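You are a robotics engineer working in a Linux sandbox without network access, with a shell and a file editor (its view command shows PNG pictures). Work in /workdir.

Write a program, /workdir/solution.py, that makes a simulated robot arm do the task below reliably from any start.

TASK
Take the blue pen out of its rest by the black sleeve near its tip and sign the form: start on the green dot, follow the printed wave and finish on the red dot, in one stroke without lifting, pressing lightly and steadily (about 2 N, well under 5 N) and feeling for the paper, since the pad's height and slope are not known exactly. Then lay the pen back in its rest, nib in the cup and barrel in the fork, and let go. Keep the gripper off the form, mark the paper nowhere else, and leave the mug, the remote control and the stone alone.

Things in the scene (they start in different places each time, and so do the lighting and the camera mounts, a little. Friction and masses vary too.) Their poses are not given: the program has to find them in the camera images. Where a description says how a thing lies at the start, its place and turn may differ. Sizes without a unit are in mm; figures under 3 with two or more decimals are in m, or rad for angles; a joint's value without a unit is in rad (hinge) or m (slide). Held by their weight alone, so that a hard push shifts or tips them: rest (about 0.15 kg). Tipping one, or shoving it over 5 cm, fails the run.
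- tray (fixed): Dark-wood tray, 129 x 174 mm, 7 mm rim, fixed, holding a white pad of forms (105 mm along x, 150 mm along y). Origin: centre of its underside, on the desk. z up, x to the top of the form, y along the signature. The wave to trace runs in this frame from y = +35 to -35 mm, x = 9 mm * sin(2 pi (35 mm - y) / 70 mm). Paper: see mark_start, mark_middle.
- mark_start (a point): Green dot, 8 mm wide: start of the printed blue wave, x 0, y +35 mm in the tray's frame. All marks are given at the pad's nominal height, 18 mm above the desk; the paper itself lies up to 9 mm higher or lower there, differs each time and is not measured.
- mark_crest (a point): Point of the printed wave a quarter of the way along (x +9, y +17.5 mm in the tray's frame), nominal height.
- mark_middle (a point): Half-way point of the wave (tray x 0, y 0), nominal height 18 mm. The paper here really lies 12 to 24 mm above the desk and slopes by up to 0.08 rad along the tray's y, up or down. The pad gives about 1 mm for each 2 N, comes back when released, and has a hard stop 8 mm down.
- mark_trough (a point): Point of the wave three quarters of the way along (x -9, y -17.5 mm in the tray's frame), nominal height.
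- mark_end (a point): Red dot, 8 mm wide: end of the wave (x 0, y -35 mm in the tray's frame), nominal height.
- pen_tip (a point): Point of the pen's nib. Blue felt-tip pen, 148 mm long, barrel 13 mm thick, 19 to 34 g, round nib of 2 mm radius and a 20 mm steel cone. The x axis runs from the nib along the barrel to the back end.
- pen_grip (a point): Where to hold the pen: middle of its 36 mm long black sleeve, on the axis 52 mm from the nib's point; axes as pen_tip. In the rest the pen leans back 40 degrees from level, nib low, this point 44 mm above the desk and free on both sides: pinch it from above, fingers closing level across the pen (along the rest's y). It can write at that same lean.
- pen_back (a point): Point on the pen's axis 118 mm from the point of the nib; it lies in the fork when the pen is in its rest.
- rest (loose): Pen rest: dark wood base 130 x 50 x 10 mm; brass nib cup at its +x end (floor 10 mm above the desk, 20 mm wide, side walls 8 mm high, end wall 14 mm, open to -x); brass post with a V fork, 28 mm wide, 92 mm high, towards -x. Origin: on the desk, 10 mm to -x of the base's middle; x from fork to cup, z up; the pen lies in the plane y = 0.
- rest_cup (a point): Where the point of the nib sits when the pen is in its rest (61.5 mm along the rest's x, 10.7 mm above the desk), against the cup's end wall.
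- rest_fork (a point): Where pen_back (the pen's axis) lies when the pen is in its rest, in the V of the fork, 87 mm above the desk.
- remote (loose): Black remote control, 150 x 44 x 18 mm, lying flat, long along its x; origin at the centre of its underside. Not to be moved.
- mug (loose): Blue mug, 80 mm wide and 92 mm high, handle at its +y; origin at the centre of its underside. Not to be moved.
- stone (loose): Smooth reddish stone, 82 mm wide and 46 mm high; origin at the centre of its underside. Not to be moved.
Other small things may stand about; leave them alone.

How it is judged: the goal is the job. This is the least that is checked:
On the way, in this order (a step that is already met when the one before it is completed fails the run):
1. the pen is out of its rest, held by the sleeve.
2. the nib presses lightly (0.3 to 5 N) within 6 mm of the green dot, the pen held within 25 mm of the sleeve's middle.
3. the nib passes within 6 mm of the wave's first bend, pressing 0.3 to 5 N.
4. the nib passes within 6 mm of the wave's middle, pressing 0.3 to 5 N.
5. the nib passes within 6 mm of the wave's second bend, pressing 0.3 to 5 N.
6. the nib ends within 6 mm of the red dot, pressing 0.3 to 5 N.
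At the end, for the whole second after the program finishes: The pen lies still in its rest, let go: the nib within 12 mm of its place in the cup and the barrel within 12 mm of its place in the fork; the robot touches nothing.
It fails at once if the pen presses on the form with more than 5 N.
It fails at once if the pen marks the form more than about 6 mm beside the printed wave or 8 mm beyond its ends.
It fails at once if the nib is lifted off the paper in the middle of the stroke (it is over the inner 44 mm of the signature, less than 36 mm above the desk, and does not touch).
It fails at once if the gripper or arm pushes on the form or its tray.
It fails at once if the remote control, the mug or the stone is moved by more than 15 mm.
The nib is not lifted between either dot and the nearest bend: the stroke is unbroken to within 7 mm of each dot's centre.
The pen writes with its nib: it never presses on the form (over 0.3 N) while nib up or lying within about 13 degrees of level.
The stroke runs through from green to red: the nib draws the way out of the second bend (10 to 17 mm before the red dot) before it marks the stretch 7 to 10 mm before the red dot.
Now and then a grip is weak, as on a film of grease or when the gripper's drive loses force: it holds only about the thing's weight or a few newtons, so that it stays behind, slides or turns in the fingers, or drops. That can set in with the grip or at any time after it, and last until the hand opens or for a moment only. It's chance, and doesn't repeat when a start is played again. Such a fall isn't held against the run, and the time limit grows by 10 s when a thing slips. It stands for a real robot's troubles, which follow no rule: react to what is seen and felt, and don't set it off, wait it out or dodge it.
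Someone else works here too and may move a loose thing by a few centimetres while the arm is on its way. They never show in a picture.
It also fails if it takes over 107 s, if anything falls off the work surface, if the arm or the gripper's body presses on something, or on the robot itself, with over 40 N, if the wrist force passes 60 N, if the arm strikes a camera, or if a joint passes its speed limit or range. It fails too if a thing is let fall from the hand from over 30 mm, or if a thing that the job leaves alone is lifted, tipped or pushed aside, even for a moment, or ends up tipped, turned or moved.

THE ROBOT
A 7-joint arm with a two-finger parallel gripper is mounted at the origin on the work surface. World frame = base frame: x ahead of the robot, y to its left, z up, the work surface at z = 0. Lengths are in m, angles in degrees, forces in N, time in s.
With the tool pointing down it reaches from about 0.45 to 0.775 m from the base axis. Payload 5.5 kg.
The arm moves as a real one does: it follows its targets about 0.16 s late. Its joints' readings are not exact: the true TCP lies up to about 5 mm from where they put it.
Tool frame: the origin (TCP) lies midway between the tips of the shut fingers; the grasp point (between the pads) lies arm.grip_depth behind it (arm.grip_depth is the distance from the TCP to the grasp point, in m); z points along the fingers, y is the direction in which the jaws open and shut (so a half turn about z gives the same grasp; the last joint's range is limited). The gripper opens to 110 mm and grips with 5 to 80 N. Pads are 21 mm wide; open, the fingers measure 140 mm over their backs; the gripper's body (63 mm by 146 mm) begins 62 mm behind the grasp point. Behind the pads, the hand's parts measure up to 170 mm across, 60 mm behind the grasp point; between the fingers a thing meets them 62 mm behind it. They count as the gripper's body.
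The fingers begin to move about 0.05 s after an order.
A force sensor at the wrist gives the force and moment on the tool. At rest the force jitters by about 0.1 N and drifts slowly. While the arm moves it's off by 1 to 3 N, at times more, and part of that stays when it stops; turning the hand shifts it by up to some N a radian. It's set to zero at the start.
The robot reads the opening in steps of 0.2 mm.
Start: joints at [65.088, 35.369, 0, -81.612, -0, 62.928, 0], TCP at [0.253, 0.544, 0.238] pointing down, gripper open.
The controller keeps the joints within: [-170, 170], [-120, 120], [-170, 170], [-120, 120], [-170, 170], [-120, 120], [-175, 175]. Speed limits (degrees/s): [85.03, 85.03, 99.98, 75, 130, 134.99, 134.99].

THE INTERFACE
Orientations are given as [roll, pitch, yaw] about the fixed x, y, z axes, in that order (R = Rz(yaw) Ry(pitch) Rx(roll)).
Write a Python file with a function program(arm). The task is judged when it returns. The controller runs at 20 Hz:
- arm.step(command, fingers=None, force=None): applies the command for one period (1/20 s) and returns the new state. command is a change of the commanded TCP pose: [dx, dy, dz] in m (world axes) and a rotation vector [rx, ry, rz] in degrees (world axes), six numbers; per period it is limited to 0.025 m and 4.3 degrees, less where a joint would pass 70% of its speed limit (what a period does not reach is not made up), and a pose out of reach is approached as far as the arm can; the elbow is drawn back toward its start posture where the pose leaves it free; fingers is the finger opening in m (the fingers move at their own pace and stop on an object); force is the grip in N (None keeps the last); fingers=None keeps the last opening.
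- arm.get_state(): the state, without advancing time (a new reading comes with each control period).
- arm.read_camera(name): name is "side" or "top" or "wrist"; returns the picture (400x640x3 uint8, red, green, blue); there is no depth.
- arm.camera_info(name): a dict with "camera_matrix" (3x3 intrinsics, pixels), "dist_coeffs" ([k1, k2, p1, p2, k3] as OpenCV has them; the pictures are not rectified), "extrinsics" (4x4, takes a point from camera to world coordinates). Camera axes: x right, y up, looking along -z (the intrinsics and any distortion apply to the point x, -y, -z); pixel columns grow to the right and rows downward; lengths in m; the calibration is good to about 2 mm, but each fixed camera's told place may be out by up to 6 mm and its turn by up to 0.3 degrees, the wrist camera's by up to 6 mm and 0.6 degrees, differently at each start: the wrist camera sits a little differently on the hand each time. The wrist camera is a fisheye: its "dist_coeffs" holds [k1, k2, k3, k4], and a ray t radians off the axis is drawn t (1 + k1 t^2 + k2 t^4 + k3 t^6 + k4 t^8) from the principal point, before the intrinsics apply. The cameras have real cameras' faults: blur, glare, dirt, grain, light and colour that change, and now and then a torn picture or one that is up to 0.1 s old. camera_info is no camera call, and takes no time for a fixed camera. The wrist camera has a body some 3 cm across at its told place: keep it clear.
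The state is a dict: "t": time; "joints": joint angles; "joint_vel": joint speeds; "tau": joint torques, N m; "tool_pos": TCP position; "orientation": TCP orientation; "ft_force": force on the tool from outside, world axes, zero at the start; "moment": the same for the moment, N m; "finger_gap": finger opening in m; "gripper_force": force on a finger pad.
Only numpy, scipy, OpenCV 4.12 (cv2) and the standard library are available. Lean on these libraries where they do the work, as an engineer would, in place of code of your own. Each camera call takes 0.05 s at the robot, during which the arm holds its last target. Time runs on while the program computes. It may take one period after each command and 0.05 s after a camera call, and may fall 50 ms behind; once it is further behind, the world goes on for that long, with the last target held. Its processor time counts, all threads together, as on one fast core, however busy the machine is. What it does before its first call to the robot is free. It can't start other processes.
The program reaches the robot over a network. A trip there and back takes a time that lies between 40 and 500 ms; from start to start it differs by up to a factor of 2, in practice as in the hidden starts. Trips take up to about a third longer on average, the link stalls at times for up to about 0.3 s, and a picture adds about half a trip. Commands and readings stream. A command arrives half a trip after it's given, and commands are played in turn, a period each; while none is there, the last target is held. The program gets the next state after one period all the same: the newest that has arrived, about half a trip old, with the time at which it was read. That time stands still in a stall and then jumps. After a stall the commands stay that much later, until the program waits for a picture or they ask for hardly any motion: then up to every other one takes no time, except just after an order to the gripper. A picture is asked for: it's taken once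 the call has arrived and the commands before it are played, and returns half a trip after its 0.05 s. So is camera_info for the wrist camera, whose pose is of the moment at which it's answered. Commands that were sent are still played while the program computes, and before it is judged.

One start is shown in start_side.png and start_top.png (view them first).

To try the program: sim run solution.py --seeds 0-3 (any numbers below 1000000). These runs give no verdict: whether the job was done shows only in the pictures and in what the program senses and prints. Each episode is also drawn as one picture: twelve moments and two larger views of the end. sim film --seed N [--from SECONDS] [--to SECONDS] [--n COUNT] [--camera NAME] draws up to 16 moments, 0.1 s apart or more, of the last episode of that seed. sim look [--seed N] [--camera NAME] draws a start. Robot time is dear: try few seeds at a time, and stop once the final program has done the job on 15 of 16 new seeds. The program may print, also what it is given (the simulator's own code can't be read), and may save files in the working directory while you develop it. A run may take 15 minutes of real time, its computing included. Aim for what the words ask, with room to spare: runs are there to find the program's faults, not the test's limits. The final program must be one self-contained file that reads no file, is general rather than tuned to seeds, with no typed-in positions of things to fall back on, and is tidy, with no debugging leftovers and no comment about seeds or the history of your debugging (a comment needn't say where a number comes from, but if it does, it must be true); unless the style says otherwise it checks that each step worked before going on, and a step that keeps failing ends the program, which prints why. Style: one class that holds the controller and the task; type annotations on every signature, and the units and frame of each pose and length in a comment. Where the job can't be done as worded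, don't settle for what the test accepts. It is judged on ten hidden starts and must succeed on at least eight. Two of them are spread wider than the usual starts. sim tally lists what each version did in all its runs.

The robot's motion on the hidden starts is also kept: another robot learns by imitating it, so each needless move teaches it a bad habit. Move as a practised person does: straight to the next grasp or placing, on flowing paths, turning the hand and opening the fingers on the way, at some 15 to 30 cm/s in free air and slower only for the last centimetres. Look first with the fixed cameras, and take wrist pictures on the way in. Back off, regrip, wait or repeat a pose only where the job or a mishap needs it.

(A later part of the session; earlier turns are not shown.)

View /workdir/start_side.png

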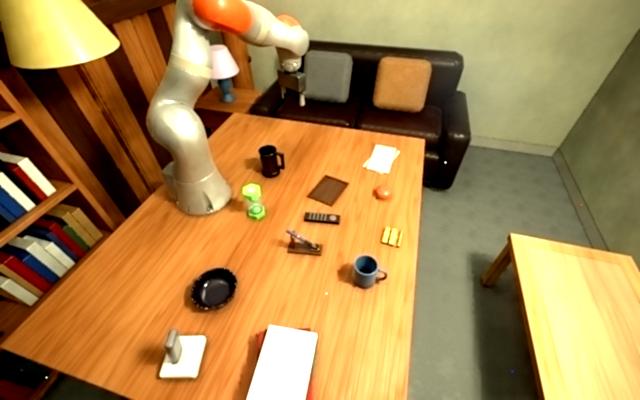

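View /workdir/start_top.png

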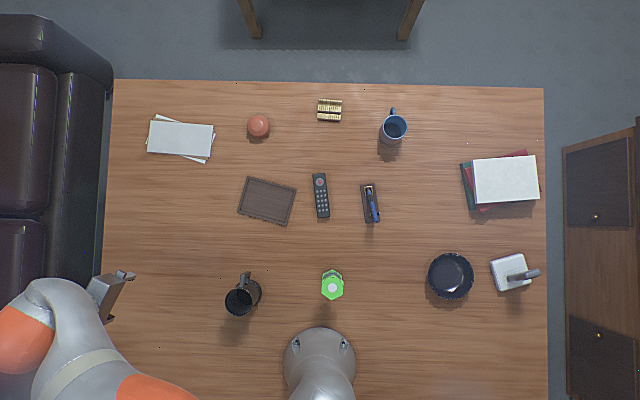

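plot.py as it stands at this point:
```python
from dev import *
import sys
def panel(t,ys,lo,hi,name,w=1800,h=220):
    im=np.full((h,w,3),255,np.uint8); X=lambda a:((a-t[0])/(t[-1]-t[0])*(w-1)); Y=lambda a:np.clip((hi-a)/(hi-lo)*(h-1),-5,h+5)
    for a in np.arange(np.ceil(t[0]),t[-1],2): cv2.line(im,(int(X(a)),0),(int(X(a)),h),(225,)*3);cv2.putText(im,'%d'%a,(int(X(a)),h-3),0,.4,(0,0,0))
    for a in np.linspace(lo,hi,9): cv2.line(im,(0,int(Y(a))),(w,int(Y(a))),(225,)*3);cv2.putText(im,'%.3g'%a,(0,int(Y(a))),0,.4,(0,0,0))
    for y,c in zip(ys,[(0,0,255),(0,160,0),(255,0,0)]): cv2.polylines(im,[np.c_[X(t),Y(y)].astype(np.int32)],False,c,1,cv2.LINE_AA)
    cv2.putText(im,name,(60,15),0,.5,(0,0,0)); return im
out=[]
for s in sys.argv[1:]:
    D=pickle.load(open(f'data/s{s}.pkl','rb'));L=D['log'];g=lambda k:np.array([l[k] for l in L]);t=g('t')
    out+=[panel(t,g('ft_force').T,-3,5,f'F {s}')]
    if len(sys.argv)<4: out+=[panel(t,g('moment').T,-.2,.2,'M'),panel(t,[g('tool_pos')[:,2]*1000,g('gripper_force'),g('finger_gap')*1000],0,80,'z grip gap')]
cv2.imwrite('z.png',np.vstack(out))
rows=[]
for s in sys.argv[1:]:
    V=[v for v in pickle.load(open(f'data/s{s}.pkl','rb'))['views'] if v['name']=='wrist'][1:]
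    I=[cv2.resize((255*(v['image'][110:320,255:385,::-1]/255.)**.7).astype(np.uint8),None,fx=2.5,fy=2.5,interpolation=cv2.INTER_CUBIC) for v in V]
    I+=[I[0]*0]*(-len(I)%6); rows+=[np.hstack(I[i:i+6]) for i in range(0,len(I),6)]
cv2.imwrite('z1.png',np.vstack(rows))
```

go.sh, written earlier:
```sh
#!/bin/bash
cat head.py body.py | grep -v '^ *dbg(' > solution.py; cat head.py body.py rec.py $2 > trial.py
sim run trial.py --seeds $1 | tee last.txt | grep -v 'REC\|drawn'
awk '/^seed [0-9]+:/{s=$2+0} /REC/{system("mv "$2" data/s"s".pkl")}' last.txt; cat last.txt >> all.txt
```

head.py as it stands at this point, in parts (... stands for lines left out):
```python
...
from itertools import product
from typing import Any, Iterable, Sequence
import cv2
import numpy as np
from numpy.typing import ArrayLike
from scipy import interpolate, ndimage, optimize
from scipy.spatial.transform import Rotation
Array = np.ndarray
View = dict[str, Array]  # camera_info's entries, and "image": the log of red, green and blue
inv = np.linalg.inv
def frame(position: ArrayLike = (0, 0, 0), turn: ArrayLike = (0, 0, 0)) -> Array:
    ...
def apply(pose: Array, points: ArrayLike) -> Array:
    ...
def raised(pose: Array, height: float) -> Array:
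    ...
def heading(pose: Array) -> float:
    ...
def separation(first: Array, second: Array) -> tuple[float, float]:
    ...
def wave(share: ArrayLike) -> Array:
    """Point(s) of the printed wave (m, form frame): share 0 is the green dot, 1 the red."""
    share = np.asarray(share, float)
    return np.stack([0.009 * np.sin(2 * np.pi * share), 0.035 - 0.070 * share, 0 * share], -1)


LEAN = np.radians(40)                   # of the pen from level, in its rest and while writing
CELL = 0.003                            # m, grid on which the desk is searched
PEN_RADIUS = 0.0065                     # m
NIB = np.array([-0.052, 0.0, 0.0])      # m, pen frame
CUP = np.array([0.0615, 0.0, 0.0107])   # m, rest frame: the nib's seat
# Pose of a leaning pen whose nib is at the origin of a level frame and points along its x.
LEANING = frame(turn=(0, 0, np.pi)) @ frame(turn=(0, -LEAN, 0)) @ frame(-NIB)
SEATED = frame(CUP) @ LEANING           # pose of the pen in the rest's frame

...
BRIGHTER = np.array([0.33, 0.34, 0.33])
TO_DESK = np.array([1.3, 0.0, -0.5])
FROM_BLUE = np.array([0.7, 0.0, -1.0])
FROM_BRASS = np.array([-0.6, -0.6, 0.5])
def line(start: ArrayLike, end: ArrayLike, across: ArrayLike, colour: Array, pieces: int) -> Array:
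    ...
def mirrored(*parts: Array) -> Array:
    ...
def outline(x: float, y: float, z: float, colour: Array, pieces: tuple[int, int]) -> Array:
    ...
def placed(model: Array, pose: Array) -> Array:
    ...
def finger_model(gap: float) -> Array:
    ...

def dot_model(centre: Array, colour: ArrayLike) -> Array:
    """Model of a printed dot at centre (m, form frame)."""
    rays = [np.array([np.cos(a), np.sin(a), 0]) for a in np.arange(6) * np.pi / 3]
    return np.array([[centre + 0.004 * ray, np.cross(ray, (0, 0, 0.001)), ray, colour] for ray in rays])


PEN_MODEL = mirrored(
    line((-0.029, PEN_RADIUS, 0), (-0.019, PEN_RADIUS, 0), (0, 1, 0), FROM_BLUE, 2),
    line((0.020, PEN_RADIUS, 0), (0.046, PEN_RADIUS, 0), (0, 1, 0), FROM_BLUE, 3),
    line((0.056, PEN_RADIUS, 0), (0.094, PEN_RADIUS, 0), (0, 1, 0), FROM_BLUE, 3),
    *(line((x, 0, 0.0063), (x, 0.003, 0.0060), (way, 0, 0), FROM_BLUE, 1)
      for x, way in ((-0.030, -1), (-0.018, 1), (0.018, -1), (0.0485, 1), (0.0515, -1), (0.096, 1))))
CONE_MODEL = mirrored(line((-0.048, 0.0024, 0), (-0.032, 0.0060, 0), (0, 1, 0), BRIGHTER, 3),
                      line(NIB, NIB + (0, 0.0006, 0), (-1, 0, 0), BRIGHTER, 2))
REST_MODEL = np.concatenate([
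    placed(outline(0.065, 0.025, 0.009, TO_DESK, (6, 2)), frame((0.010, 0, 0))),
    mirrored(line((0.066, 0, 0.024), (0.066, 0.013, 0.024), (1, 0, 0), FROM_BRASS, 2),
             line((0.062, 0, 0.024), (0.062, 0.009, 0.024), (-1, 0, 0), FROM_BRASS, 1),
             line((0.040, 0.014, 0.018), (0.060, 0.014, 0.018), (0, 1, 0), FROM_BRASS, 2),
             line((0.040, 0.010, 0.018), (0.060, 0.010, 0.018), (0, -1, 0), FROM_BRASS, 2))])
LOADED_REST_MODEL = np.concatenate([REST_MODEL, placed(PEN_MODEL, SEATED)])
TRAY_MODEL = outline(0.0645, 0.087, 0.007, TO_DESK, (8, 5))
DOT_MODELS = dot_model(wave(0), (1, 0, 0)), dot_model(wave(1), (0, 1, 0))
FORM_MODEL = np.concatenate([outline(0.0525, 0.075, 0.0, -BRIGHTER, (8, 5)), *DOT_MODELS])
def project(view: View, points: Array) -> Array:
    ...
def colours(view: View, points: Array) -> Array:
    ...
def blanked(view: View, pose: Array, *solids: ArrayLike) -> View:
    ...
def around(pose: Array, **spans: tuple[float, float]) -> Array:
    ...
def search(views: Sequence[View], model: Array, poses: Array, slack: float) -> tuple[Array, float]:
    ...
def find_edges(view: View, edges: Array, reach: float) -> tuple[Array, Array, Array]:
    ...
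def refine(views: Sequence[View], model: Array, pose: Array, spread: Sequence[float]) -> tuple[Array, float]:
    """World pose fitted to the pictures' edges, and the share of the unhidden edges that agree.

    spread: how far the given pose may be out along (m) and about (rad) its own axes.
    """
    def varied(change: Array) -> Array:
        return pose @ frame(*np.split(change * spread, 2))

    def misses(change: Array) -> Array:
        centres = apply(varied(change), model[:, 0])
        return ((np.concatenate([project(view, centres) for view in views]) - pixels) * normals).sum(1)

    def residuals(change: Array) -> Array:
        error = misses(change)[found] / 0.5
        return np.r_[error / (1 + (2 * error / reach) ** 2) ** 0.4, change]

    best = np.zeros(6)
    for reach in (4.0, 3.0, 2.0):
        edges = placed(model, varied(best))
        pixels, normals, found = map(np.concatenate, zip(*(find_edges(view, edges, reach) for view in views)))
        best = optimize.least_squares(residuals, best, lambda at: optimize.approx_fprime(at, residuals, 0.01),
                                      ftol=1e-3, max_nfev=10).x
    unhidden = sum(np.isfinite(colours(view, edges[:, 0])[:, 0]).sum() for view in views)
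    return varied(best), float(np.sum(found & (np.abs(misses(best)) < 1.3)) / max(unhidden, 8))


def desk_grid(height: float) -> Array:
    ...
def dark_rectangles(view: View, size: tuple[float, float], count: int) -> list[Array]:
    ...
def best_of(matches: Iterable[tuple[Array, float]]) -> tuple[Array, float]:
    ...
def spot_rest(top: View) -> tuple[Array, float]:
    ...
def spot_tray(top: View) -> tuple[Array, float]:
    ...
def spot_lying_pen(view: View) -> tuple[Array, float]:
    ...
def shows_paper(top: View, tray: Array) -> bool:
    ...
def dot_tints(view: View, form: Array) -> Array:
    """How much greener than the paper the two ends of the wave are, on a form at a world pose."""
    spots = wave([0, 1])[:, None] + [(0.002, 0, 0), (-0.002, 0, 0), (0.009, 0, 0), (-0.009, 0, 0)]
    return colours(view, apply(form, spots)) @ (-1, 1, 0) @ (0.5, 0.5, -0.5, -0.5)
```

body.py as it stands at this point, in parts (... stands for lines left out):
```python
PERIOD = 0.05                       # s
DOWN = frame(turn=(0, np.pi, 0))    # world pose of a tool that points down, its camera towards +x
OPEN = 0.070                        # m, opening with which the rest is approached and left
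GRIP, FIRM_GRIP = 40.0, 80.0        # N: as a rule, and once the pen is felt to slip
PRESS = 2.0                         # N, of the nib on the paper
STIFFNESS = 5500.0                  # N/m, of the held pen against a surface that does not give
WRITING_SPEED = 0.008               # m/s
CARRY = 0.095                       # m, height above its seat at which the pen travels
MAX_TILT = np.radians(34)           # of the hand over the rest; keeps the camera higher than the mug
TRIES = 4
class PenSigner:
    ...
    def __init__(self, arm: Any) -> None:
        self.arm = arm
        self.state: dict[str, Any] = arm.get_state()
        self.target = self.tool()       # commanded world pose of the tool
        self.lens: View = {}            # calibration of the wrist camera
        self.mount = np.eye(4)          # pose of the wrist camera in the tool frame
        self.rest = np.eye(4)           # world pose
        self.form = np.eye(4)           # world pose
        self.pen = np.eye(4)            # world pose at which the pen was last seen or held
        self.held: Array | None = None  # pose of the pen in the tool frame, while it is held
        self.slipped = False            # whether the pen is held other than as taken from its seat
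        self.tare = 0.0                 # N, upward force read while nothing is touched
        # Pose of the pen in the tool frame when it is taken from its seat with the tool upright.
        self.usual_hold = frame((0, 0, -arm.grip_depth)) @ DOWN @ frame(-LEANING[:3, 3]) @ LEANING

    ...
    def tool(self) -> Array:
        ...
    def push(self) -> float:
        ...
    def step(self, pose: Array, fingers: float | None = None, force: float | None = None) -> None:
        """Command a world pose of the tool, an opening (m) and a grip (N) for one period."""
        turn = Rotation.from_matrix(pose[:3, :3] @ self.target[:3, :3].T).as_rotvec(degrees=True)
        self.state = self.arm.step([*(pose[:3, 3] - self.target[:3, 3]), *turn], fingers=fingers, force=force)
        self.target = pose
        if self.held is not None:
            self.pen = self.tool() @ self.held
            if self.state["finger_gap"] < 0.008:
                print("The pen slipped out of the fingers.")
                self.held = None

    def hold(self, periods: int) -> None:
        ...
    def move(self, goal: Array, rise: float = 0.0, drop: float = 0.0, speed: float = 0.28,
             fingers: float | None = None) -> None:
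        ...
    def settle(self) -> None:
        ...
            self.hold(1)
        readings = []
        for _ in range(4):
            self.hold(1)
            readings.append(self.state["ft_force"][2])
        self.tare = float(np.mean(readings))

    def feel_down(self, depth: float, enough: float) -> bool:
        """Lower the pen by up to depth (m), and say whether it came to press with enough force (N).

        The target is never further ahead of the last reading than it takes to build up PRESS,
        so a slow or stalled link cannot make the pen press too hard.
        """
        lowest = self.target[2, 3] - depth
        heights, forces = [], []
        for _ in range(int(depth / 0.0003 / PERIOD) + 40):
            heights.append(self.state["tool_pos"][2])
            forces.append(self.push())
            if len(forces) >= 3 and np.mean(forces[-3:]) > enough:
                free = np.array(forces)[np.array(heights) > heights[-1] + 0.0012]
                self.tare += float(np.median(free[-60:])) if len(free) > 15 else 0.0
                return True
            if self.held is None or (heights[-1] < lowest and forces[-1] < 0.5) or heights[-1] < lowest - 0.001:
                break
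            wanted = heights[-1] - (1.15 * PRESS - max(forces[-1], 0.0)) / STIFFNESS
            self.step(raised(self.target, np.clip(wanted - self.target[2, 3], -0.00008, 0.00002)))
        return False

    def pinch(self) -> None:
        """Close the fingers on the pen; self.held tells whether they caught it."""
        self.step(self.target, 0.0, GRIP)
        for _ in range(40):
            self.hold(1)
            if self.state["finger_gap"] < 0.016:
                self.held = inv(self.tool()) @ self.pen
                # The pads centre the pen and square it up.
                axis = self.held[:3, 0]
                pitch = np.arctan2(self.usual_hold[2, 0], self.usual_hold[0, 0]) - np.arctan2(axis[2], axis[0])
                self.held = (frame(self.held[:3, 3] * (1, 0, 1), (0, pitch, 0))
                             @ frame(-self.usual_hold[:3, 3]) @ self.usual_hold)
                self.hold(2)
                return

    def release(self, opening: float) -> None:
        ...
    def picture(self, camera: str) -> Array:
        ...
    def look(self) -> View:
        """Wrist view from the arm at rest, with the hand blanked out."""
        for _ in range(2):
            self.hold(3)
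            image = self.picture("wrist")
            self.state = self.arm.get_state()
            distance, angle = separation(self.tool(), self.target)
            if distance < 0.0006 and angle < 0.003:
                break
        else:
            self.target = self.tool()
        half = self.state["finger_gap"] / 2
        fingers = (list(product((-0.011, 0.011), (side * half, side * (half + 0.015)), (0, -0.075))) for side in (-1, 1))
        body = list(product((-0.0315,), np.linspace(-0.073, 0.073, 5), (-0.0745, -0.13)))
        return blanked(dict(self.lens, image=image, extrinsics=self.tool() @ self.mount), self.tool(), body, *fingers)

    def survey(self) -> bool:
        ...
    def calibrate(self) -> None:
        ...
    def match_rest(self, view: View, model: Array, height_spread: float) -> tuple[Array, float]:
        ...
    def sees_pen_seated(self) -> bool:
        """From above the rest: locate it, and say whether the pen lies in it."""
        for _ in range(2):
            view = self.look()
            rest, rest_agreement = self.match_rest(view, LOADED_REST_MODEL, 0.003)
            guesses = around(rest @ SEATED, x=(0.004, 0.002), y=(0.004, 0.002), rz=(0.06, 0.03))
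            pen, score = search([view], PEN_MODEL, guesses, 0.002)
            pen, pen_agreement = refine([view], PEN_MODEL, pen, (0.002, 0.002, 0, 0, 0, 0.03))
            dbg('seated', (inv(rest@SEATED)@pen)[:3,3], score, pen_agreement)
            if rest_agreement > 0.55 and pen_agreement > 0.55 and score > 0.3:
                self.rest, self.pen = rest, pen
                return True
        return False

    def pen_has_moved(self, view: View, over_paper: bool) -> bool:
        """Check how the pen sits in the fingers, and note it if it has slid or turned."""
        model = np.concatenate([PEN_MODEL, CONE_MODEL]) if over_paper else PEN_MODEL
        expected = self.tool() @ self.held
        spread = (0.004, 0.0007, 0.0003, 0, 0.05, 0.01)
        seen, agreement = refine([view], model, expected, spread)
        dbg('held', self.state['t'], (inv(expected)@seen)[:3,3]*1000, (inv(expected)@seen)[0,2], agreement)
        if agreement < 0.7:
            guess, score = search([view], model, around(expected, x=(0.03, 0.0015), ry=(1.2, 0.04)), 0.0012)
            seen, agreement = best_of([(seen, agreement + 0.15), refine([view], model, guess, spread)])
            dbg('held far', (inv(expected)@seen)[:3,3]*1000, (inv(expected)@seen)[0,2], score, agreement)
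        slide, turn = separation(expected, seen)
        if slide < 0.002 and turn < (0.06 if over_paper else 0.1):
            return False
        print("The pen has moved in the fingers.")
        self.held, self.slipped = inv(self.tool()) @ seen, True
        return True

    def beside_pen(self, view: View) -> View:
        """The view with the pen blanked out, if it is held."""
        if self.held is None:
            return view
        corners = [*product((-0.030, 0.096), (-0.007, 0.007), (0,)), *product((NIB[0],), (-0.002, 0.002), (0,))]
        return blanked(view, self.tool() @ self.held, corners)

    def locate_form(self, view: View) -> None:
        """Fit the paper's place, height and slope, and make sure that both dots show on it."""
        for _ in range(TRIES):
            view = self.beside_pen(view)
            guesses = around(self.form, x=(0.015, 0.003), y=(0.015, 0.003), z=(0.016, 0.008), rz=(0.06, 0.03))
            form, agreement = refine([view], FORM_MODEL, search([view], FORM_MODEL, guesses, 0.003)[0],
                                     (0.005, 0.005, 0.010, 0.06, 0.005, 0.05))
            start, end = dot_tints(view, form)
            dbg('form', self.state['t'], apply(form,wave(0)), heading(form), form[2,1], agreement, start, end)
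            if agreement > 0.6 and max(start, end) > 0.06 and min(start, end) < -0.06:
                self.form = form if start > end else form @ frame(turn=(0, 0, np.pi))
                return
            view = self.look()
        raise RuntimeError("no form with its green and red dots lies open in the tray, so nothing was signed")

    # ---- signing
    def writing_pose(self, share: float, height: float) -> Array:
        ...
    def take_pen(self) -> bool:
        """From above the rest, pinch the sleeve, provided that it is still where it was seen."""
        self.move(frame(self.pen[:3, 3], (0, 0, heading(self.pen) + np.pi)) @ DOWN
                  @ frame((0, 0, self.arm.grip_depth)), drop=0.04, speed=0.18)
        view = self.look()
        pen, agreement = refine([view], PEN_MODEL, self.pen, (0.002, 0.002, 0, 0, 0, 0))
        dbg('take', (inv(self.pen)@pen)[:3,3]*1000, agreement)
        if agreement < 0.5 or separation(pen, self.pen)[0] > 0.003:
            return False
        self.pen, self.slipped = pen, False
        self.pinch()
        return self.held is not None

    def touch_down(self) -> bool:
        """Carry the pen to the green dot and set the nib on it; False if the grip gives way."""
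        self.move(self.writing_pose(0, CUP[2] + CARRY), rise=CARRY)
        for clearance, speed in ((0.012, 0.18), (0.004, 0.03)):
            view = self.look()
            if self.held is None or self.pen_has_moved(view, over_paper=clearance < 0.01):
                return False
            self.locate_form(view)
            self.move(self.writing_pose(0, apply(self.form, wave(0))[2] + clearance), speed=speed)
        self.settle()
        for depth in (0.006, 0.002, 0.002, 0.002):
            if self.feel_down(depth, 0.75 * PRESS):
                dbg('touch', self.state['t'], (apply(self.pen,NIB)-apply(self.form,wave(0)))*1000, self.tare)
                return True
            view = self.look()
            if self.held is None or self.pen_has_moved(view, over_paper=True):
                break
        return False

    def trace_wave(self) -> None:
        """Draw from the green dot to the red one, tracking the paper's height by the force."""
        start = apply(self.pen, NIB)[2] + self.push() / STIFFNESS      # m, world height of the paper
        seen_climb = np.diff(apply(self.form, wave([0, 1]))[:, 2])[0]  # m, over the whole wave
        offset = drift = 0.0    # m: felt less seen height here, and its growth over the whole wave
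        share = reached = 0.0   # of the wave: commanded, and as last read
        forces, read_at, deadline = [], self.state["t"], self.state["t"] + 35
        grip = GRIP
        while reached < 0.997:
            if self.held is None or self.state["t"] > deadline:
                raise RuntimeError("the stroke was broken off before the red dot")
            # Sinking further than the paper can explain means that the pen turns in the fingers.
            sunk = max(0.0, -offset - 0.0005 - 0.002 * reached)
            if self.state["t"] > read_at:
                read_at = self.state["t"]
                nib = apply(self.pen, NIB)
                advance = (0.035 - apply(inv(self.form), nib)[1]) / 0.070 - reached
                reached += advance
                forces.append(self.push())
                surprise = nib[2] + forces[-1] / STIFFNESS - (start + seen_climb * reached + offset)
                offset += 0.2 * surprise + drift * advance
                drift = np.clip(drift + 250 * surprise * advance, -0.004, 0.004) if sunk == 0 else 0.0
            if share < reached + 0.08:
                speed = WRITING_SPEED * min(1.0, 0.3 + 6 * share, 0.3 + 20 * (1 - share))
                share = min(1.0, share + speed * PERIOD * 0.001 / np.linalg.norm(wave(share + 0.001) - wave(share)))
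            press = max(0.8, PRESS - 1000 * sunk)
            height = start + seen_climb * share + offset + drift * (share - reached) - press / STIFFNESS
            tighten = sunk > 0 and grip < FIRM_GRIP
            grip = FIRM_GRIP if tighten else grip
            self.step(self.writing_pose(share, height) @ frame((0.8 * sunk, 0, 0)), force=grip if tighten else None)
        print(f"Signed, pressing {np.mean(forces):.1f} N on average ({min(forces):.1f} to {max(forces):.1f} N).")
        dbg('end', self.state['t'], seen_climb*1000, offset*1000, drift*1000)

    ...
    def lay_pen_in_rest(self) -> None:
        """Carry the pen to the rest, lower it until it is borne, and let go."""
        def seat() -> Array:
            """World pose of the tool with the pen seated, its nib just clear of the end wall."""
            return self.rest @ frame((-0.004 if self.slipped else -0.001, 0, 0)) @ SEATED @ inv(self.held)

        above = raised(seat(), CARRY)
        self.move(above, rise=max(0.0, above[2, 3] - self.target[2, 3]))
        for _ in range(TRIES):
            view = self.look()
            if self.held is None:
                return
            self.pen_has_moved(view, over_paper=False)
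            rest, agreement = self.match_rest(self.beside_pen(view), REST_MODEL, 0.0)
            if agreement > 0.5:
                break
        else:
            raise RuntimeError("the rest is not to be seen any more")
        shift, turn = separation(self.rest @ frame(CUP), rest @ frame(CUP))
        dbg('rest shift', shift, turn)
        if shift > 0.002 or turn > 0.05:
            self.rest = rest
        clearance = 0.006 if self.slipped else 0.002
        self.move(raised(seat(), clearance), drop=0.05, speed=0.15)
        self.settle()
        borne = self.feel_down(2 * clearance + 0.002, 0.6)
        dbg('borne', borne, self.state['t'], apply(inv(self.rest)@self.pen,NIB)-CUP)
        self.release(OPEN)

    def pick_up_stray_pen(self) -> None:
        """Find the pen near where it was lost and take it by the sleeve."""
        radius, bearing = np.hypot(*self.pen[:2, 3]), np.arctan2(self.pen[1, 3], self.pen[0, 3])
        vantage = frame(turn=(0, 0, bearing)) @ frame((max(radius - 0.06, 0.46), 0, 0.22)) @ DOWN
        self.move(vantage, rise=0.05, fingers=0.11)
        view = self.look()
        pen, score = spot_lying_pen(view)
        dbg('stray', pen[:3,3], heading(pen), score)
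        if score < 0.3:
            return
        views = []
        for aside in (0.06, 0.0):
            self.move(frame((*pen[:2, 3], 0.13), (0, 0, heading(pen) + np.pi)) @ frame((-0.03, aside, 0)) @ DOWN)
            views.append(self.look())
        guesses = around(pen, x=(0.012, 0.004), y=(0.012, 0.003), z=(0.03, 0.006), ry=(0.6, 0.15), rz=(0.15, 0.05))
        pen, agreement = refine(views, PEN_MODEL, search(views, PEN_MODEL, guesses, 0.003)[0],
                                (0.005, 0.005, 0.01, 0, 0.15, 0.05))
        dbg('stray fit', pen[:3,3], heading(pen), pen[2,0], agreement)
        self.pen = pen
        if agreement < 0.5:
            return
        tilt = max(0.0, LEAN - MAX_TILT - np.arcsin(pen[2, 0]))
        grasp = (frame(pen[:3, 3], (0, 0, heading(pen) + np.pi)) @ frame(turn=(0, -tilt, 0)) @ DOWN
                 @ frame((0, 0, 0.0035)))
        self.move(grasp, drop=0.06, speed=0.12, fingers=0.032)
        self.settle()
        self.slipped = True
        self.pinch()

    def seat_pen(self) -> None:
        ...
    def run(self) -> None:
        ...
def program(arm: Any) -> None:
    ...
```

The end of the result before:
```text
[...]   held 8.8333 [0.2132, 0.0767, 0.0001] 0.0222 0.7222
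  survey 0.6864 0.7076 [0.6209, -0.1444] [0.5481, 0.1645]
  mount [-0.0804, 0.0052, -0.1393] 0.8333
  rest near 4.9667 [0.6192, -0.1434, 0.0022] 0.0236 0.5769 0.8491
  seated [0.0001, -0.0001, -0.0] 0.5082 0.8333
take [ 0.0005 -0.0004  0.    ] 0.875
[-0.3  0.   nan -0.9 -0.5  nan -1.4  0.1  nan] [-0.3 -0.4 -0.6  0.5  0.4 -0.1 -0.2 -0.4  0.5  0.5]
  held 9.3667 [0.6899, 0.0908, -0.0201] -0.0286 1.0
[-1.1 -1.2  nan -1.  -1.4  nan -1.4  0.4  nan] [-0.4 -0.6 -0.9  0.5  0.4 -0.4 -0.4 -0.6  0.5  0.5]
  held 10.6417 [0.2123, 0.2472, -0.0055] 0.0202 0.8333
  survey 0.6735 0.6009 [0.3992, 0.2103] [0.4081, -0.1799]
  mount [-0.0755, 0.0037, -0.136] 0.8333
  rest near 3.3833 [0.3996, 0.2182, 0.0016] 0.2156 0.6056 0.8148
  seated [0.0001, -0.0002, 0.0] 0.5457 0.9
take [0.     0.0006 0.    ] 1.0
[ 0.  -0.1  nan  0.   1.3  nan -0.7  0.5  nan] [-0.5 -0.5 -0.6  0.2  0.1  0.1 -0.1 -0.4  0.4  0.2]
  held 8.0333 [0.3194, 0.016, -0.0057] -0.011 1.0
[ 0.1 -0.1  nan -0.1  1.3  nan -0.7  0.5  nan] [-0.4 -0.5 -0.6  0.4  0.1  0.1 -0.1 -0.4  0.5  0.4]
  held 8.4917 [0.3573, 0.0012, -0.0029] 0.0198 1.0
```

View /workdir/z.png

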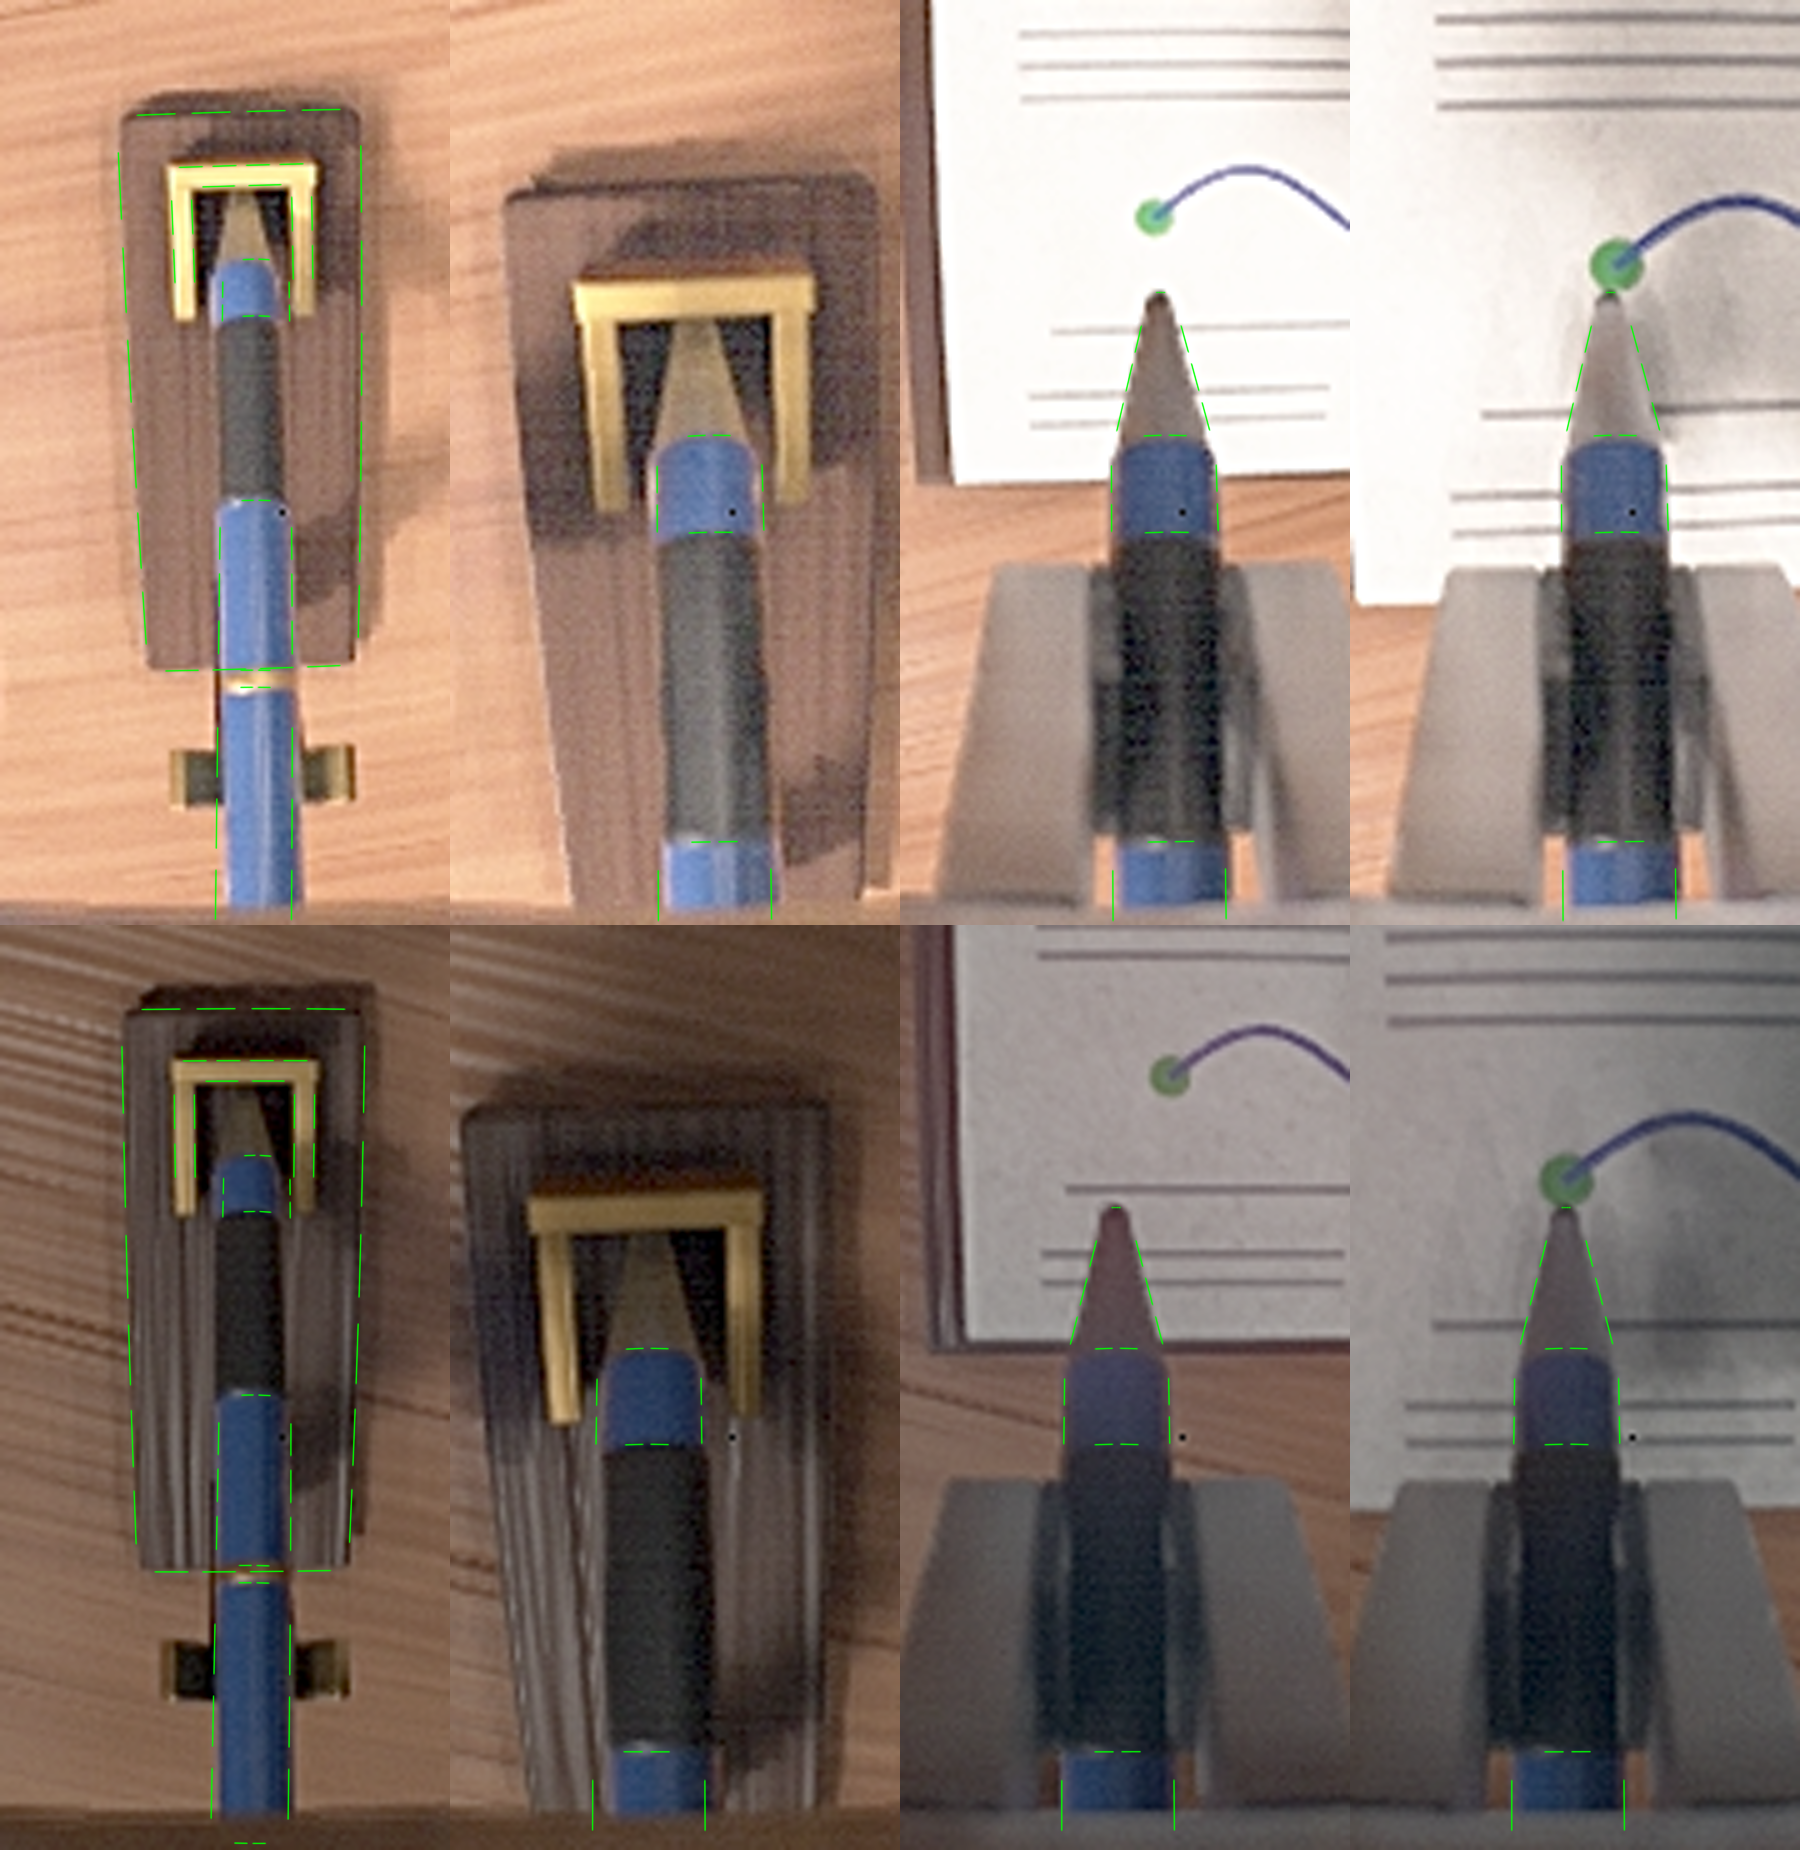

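```bash
cd /workdir; cat > ed.py <<'E'
class Ed:
    def __init__(s,f): s.f=f; s.t=open(f).read()
    def rep(s,a,b): assert a in s.t,a; s.t=s.t.replace(a,b); s.save()
    def between(s,a,b,new): i=s.t.index(a); j=s.t.index(b,i); s.t=s.t[:i]+new+s.t[j:]; s.save()
    def save(s): open(s.f,'w').write(s.t)
h=Ed('head.py'); b=Ed('body.py')
E
python3 - <<'E'
from ed import *
h.rep("PEN_RADIUS = 0.0065                     # m","PEN_RADIUS = 0.0061                     # m, as it shows in the pictures")
h.between("PEN_MODEL = mirrored(","REST_MODEL = np.conc",'''BANDS_MODEL = mirrored(*(line((x, 0, PEN_RADIUS), (x, 0.003, 0.0058), (way, 0, 0), FROM_BLUE, 1) for x, way in
                         ((-0.0295, -1), (-0.018, 1), (0.018, -1), (0.0485, 1), (0.0515, -1), (0.096, 1))))
NIB_MODEL = mirrored(line((-0.0521, 0, 0), (-0.0521, 0.0006, 0), (-1, 0, 0), BRIGHTER, 1))
PEN_MODEL = np.concatenate([BANDS_MODEL, mirrored(*(
    line((start, PEN_RADIUS, 0), (end, PEN_RADIUS, 0), (0, 1, 0), FROM_BLUE, pieces)
    for start, end, pieces in ((-0.027, -0.019, 1), (0.020, 0.046, 4), (0.056, 0.094, 4))))])
''')
h.rep("max(unhidden, 8)","max(unhidden, 5)")
h.rep("(0.002, 0, 0), (-0.002, 0, 0), (0.009, 0, 0), (-0.009, 0, 0)]","(0, 0.002, 0), (0, -0.002, 0), (0.009, 0, 0), (0.012, 0, 0)]")
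b.between("    def feel_down(","    def pinch(",'''    def feel_down(self, depth: float, enough: float, most: float) -> bool:
        """Lower the pen by up to depth (m), and say whether it came to press with enough force (N).

        The target is never further ahead of the last reading than it takes to build up the most
        force allowed (N), so a slow or stalled link cannot make the pen press too hard.
        """
        lowest, lead = self.target[2, 3] - depth, most / STIFFNESS
        heights, forces = [], []
        for _ in range(40 + int(20 * depth / lead)):
            heights.append(self.state["tool_pos"][2])
            forces.append(self.push())
            if len(forces) >= 3 and np.mean(forces[-3:]) > enough:
                free = np.array(forces)[np.array(heights) > heights[-1] + 0.0012]
                self.tare += float(np.median(free[-60:])) if len(free) > 15 else 0.0
                return True
            if self.held is None or heights[-1] < lowest - (0.001 if forces[-1] > 0.5 else 0.0):
                break
            wanted = heights[-1] - lead + max(forces[-1], 0.0) / STIFFNESS
            self.step(raised(self.target, np.clip(wanted - self.target[2, 3], -lead / 5, lead / 20)))
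        return False

''')
b.rep("self.hold(3)\n            image","self.hold(4)\n            image")
b.between("            guesses = around(rest @ SEATED","            dbg('seated'",'''            pen, score = search([view], PEN_MODEL, around(rest @ SEATED, x=(0.006, 0.002)), 0.002)
            pen, pen_agreement = refine([view], PEN_MODEL, pen, (0.002, 0.0004, 0, 0, 0, 0.005))
''')
b.between("    def pen_has_moved(","    def beside_pen(",'''    def check_grip(self, over_paper: bool) -> View:
        """Take a wrist view, and note from it whether the pen has slid or turned in the fingers."""
        nib = [NIB_MODEL] if over_paper else []
        spread = (0.004, 0.0003, 0.0002, 0, 0.05, 0)
        for _ in range(2):
            view = self.look()
            if self.held is None:
                return view
            expected = self.tool() @ self.held
            seen, agreement = refine([view], np.concatenate([BANDS_MODEL, *nib]), expected, spread)
            slide, turn = separation(expected, seen)
            dbg('held', self.state['t'], (inv(expected)@seen)[:3,3]*1000, (inv(expected)@seen)[0,2], agreement)
            if agreement > 0.7 and slide < 0.0015 and turn < (0.045 if over_paper else 0.07):
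                return view
        model = np.concatenate([PEN_MODEL, BANDS_MODEL, *nib])
        seen, score = search([view], model, around(expected, x=(0.03, 0.001), ry=(1.2, 0.04)), 0.001)
        seen, agreement = refine([view], model, seen, spread)
        dbg('held far', (inv(expected)@seen)[:3,3]*1000, (inv(expected)@seen)[0,2], score, agreement)
        print("The pen has moved in the fingers.")
        self.held, self.slipped = inv(self.tool()) @ seen, True
        return view

''')
b.rep('''        if self.held is None:
            return view
        corners''','''        if self.held is None:
            return view
        corners''')
b.between("        pen, agreement = refine([view], PEN_MODEL, self.pen, (0.002, 0.002","        self.pinch()\n        return self.held is not None",'''        rest, agreement = refine([view], LOADED_REST_MODEL, self.rest, (0.002, 0.002, 0, 0, 0, 0))
        dbg('take', (inv(self.rest)@rest)[:3,3]*1000, agreement)
        if agreement < 0.5 or separation(rest, self.rest)[0] > 0.003:
            return False
        self.pen, _ = refine([view], BANDS_MODEL, rest @ inv(self.rest) @ self.pen, (0.002, 0, 0, 0, 0, 0))
        self.rest, self.slipped = rest, False
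''')
b.between("        for clearance, speed in","    def trace_wave",'''        view = self.check_grip(over_paper=False)
        if self.slipped:
            return False
        self.locate_form(view)
        self.move(self.writing_pose(0, apply(self.form, wave(0))[2] + 0.012), speed=0.18)
        view = self.check_grip(over_paper=True)
        if self.slipped:
            return False
        form, agreement = refine([self.beside_pen(view)], FORM_MODEL, self.form, (0.002, 0.002, 0.001, 0.01, 0, 0.01))
        if agreement > 0.7:
            self.form = form
        dbg('form2', apply(form,wave(0)), heading(form), form[2,1], agreement)
        self.move(self.writing_pose(0, apply(self.form, wave(0))[2] + 0.005), speed=0.03)
        self.settle()
        for depth in (0.0065, 0.002, 0.002, 0.002):
            if self.feel_down(depth, 0.75 * PRESS, 1.25 * PRESS):
                dbg('touch', self.state['t'], (apply(self.pen,NIB)-apply(self.form,wave(0)))*1000, self.tare)
                return True
            self.check_grip(over_paper=True)
            if self.slipped:
                break
        return False

''')
b.rep('''fingers.")
                self.held = None''','''fingers.")
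                self.held, self.slipped = None, True''')
b.rep("# whether the pen is held other than as taken from its seat","# whether the pen has slipped since it was taken from its seat")
b.rep('''            view = self.look()
            if self.held is None:
                return
            self.pen_has_moved(view, over_paper=False)
''','''            view = self.check_grip(over_paper=False)
            if self.held is None:
                return
''')
b.rep("clearance = 0.006 if","clearance = 0.012 if")
b.rep("2 * clearance + 0.002, 0.6)","1.5 * clearance + 0.001, 0.6, 5.0)")
b.rep("        share = reached = 0.0 ","        trim = 0.0              # N, makes up for the arm's own give\n        share = reached = 0.0 ")
b.rep("            press = max(0.8, PRESS - 1000 * sunk)\n","")
b.rep("            if self.state[\"t\"] > read_at:","            press = max(0.8, PRESS - 1000 * sunk)\n            if self.state[\"t\"] > read_at:")
b.rep("                drift = np.clip","                trim = np.clip(trim + 0.015 * (press - forces[-1]), -0.4, 0.4) if sunk == 0 else 0.0\n                drift = np.clip")
b.rep("- press / STIFFNESS","- (press + trim) / STIFFNESS")
E
./go.sh 0-3; python3 plot.py 0 1 2 3
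```

View /workdir/z.png

```text
seed 0: ran (39.03 s, 0.27 s of it while the program computed)
  peaks (forces smoothed over 0.04 s; joint_speed as a share of its limit): {'wrist_N': 3.72, 'joint_speed': 0.32}
  printed:
      survey 0.6701 0.5552 [0.5914, -0.1925] [0.5397, 0.1875]
      mount [-0.0791, 0.0052, -0.1366] 0.9167
      rest near 5.075 [0.5918, -0.1929, 0.0019] -0.1339 0.6029 0.8519
      seated [0.0, -0.0002, 0.0] 0.5357 0.7
      take [-0.2682, -0.8336, 0.0] 0.7812
      held 9.8 [0.3704, -0.0002, 0.0092] 0.0264 0.8
      form 9.8 [0.5466, 0.2206, 0.034] -0.297 0.073 0.9574 0.4324 -0.7813
      held 10.9917 [0.4452, 0.0, 0.0085] 0.0187 1.0
      form2 [0.5467, 0.2195, 0.0337] -0.2955 0.078 0.9524
      held 17.675 [0.4266, 0.0005, 0.0096] 0.0258 1.0
      touch 19.125 [-0.0113, -0.0407, -3.2374] -0.2741
    Signed, pressing 2.1 N on average (1.2 to 2.9 N).
      end 31.0 -5.4582 5.2287 4.0
      held 33.6667 [0.3028, -0.0007, 0.008] 0.0245 0.8
      rest near 33.6667 [0.5916, -0.1931, 0.0019] -0.1379 0.5547 0.7857
      rest shift 0.0004 0.004
      borne True 36.025 [-0.001, 0.0, 0.0011]
      rest near 37.6083 [0.5914, -0.1926, 0.0031] -0.1333 0.6304 0.9074
      seated [0.0001, -0.0002, 0.0] 0.5627 0.7
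    The pen is back in its rest.
seed 1: ran (35.61 s, 0.29 s of it while the program computed)
  peaks (forces smoothed over 0.04 s; joint_speed as a share of its limit): {'wrist_N': 3.01, 'joint_speed': 0.37}
  printed:
      survey 0.6488 0.754 [0.429, 0.2648] [0.5181, -0.0975]
      mount [-0.0784, -0.0006, -0.1379] 1.0
      rest near 3.2333 [0.4357, 0.2609, 0.0024] 0.2657 0.5745 0.8333
      seated [0.0001, 0.0001, 0.0] 0.5622 0.85
      take [-0.1031, -0.4017, 0.0] 0.9062
      held 7.7333 [0.0051, 0.005, -0.0023] -0.0147 0.8
      form 7.7333 [0.5189, -0.0709, 0.0321] 0.2628 0.0161 0.9783 0.181 -0.666
      held 8.9833 [0.1594, -0.0017, 0.0007] 0.0131 1.0
      form2 [0.5193, -0.071, 0.0316] 0.2637 0.0145 0.9524
      touch 15.3333 [0.0346, -0.0473, -0.4] -0.0488
    Signed, pressing 1.9 N on average (1.3 to 2.5 N).
      end 27.025 -1.0155 1.1605 1.4835
      held 29.75 [0.1014, -0.002, -0.0027] -0.0156 0.8
      rest near 29.75 [0.4352, 0.2614, 0.0024] 0.2639 0.5794 0.8214
      rest shift 0.001 0.0018
      borne True 32.5 [-0.0009, 0.0, 0.0003]
      rest near 34.1833 [0.4354, 0.261, 0.0034] 0.2634 0.589 0.7593
      seated [-0.0, 0.0003, 0.0] 0.5018 0.8
    The pen is back in its rest.
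seed 2: ran (40.21 s, 0.28 s of it while the program computed)
  peaks (forces smoothed over 0.04 s; joint_speed as a share of its limit): {'wrist_N': 2.8, 'joint_speed': 0.32}
  printed:
      survey 0.693 0.7076 [0.6209, -0.1444] [0.5481, 0.1645]
      mount [-0.0804, 0.0051, -0.1393] 0.8333
      rest near 4.9667 [0.619, -0.1437, 0.002] 0.0337 0.561 0.8654
      seated [0.0001, -0.0002, 0.0] 0.4755 0.8889
      take [-0.51, 0.2614, 0.0] 0.75
      held 9.4833 [0.0042, -0.0002, -0.004] -0.0199 0.8
      form 9.4833 [0.5537, 0.1997, 0.0272] -0.248 0.0015 0.9783 0.4519 -0.7228
      held 10.8417 [0.0875, -0.0001, 0.0021] 0.0226 1.0
      form2 [0.5539, 0.1993, 0.0269] -0.2476 0.0065 0.9286
      held 18.3 [0.1058, 0.0015, 0.0015] 0.0194 1.0
      touch 20.2583 [0.0602, 0.0372, -3.0504] -0.3191
    Signed, pressing 1.9 N on average (1.1 to 2.3 N).
      end 32.0167 -0.4547 0.2443 -0.0365
      held 34.3833 [0.0242, -0.0, -0.0036] -0.0202 0.8
      rest near 34.3833 [0.619, -0.1451, 0.002] 0.0526 0.5618 0.8571
      rest shift 0.0006 0.019
      borne True 37.1417 [-0.0009, -0.0, 0.0004]
      rest near 38.7833 [0.6187, -0.1437, 0.0039] 0.03 0.5936 0.9259
      seated [-0.0, -0.0002, 0.0] 0.4732 0.9
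    The pen is back in its rest.
seed 3: ran (35.7 s, 0.41 s of it while the program computed)
  peaks (forces smoothed over 0.04 s; joint_speed as a share of its limit): {'wrist_N': 8.57, 'joint_speed': 0.4}
  printed:
      survey 0.6748 0.6009 [0.3992, 0.2103] [0.4081, -0.1799]
      mount [-0.0755, 0.0038, -0.136] 0.8333
      rest near 3.425 [0.3997, 0.2184, 0.0018] 0.2139 0.5726 0.7593
      seated [0.0001, -0.0004, -0.0] 0.5094 0.75
      take [0.1414, -0.6557, 0.0] 0.871
      held 8.7083 [0.0676, -0.0013, 0.0078] 0.0243 0.8
      form 8.7083 [0.4096, -0.1382, 0.0311] 0.043 0.0082 0.9783 0.4847 -0.9154
      held 10.5667 [0.0936, -0.0015, 0.006] -0.0029 1.0
      form2 [0.4097, -0.1386, 0.0312] 0.043 0.0096 0.925
      touch 15.25 [10.771, -4.1426, -0.4507] -0.7274
    Signed, pressing 7.2 N on average (1.8 to 8.7 N).
      end 26.025 -0.6716 0.8007 1.7443
      held 29.3583 [0.0821, -0.0012, 0.0082] 0.0247 0.8
      rest near 29.3583 [0.3994, 0.2188, 0.0018] 0.2011 0.4605 0.64
      rest far [0.3994, 0.2188, 0.0018] 0.2011 0.4426 0.64
      rest shift 0.0005 0.0128
      borne True 32.5417 [-0.0009, 0.0, -0.0]
      rest near 34.2583 [0.3989, 0.2179, 0.0028] 0.2183 0.5552 0.8269
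      seated [-0.0001, 0.0002, 0.0] 0.4893 0.6667
    The pen is back in its rest.
4 run
```

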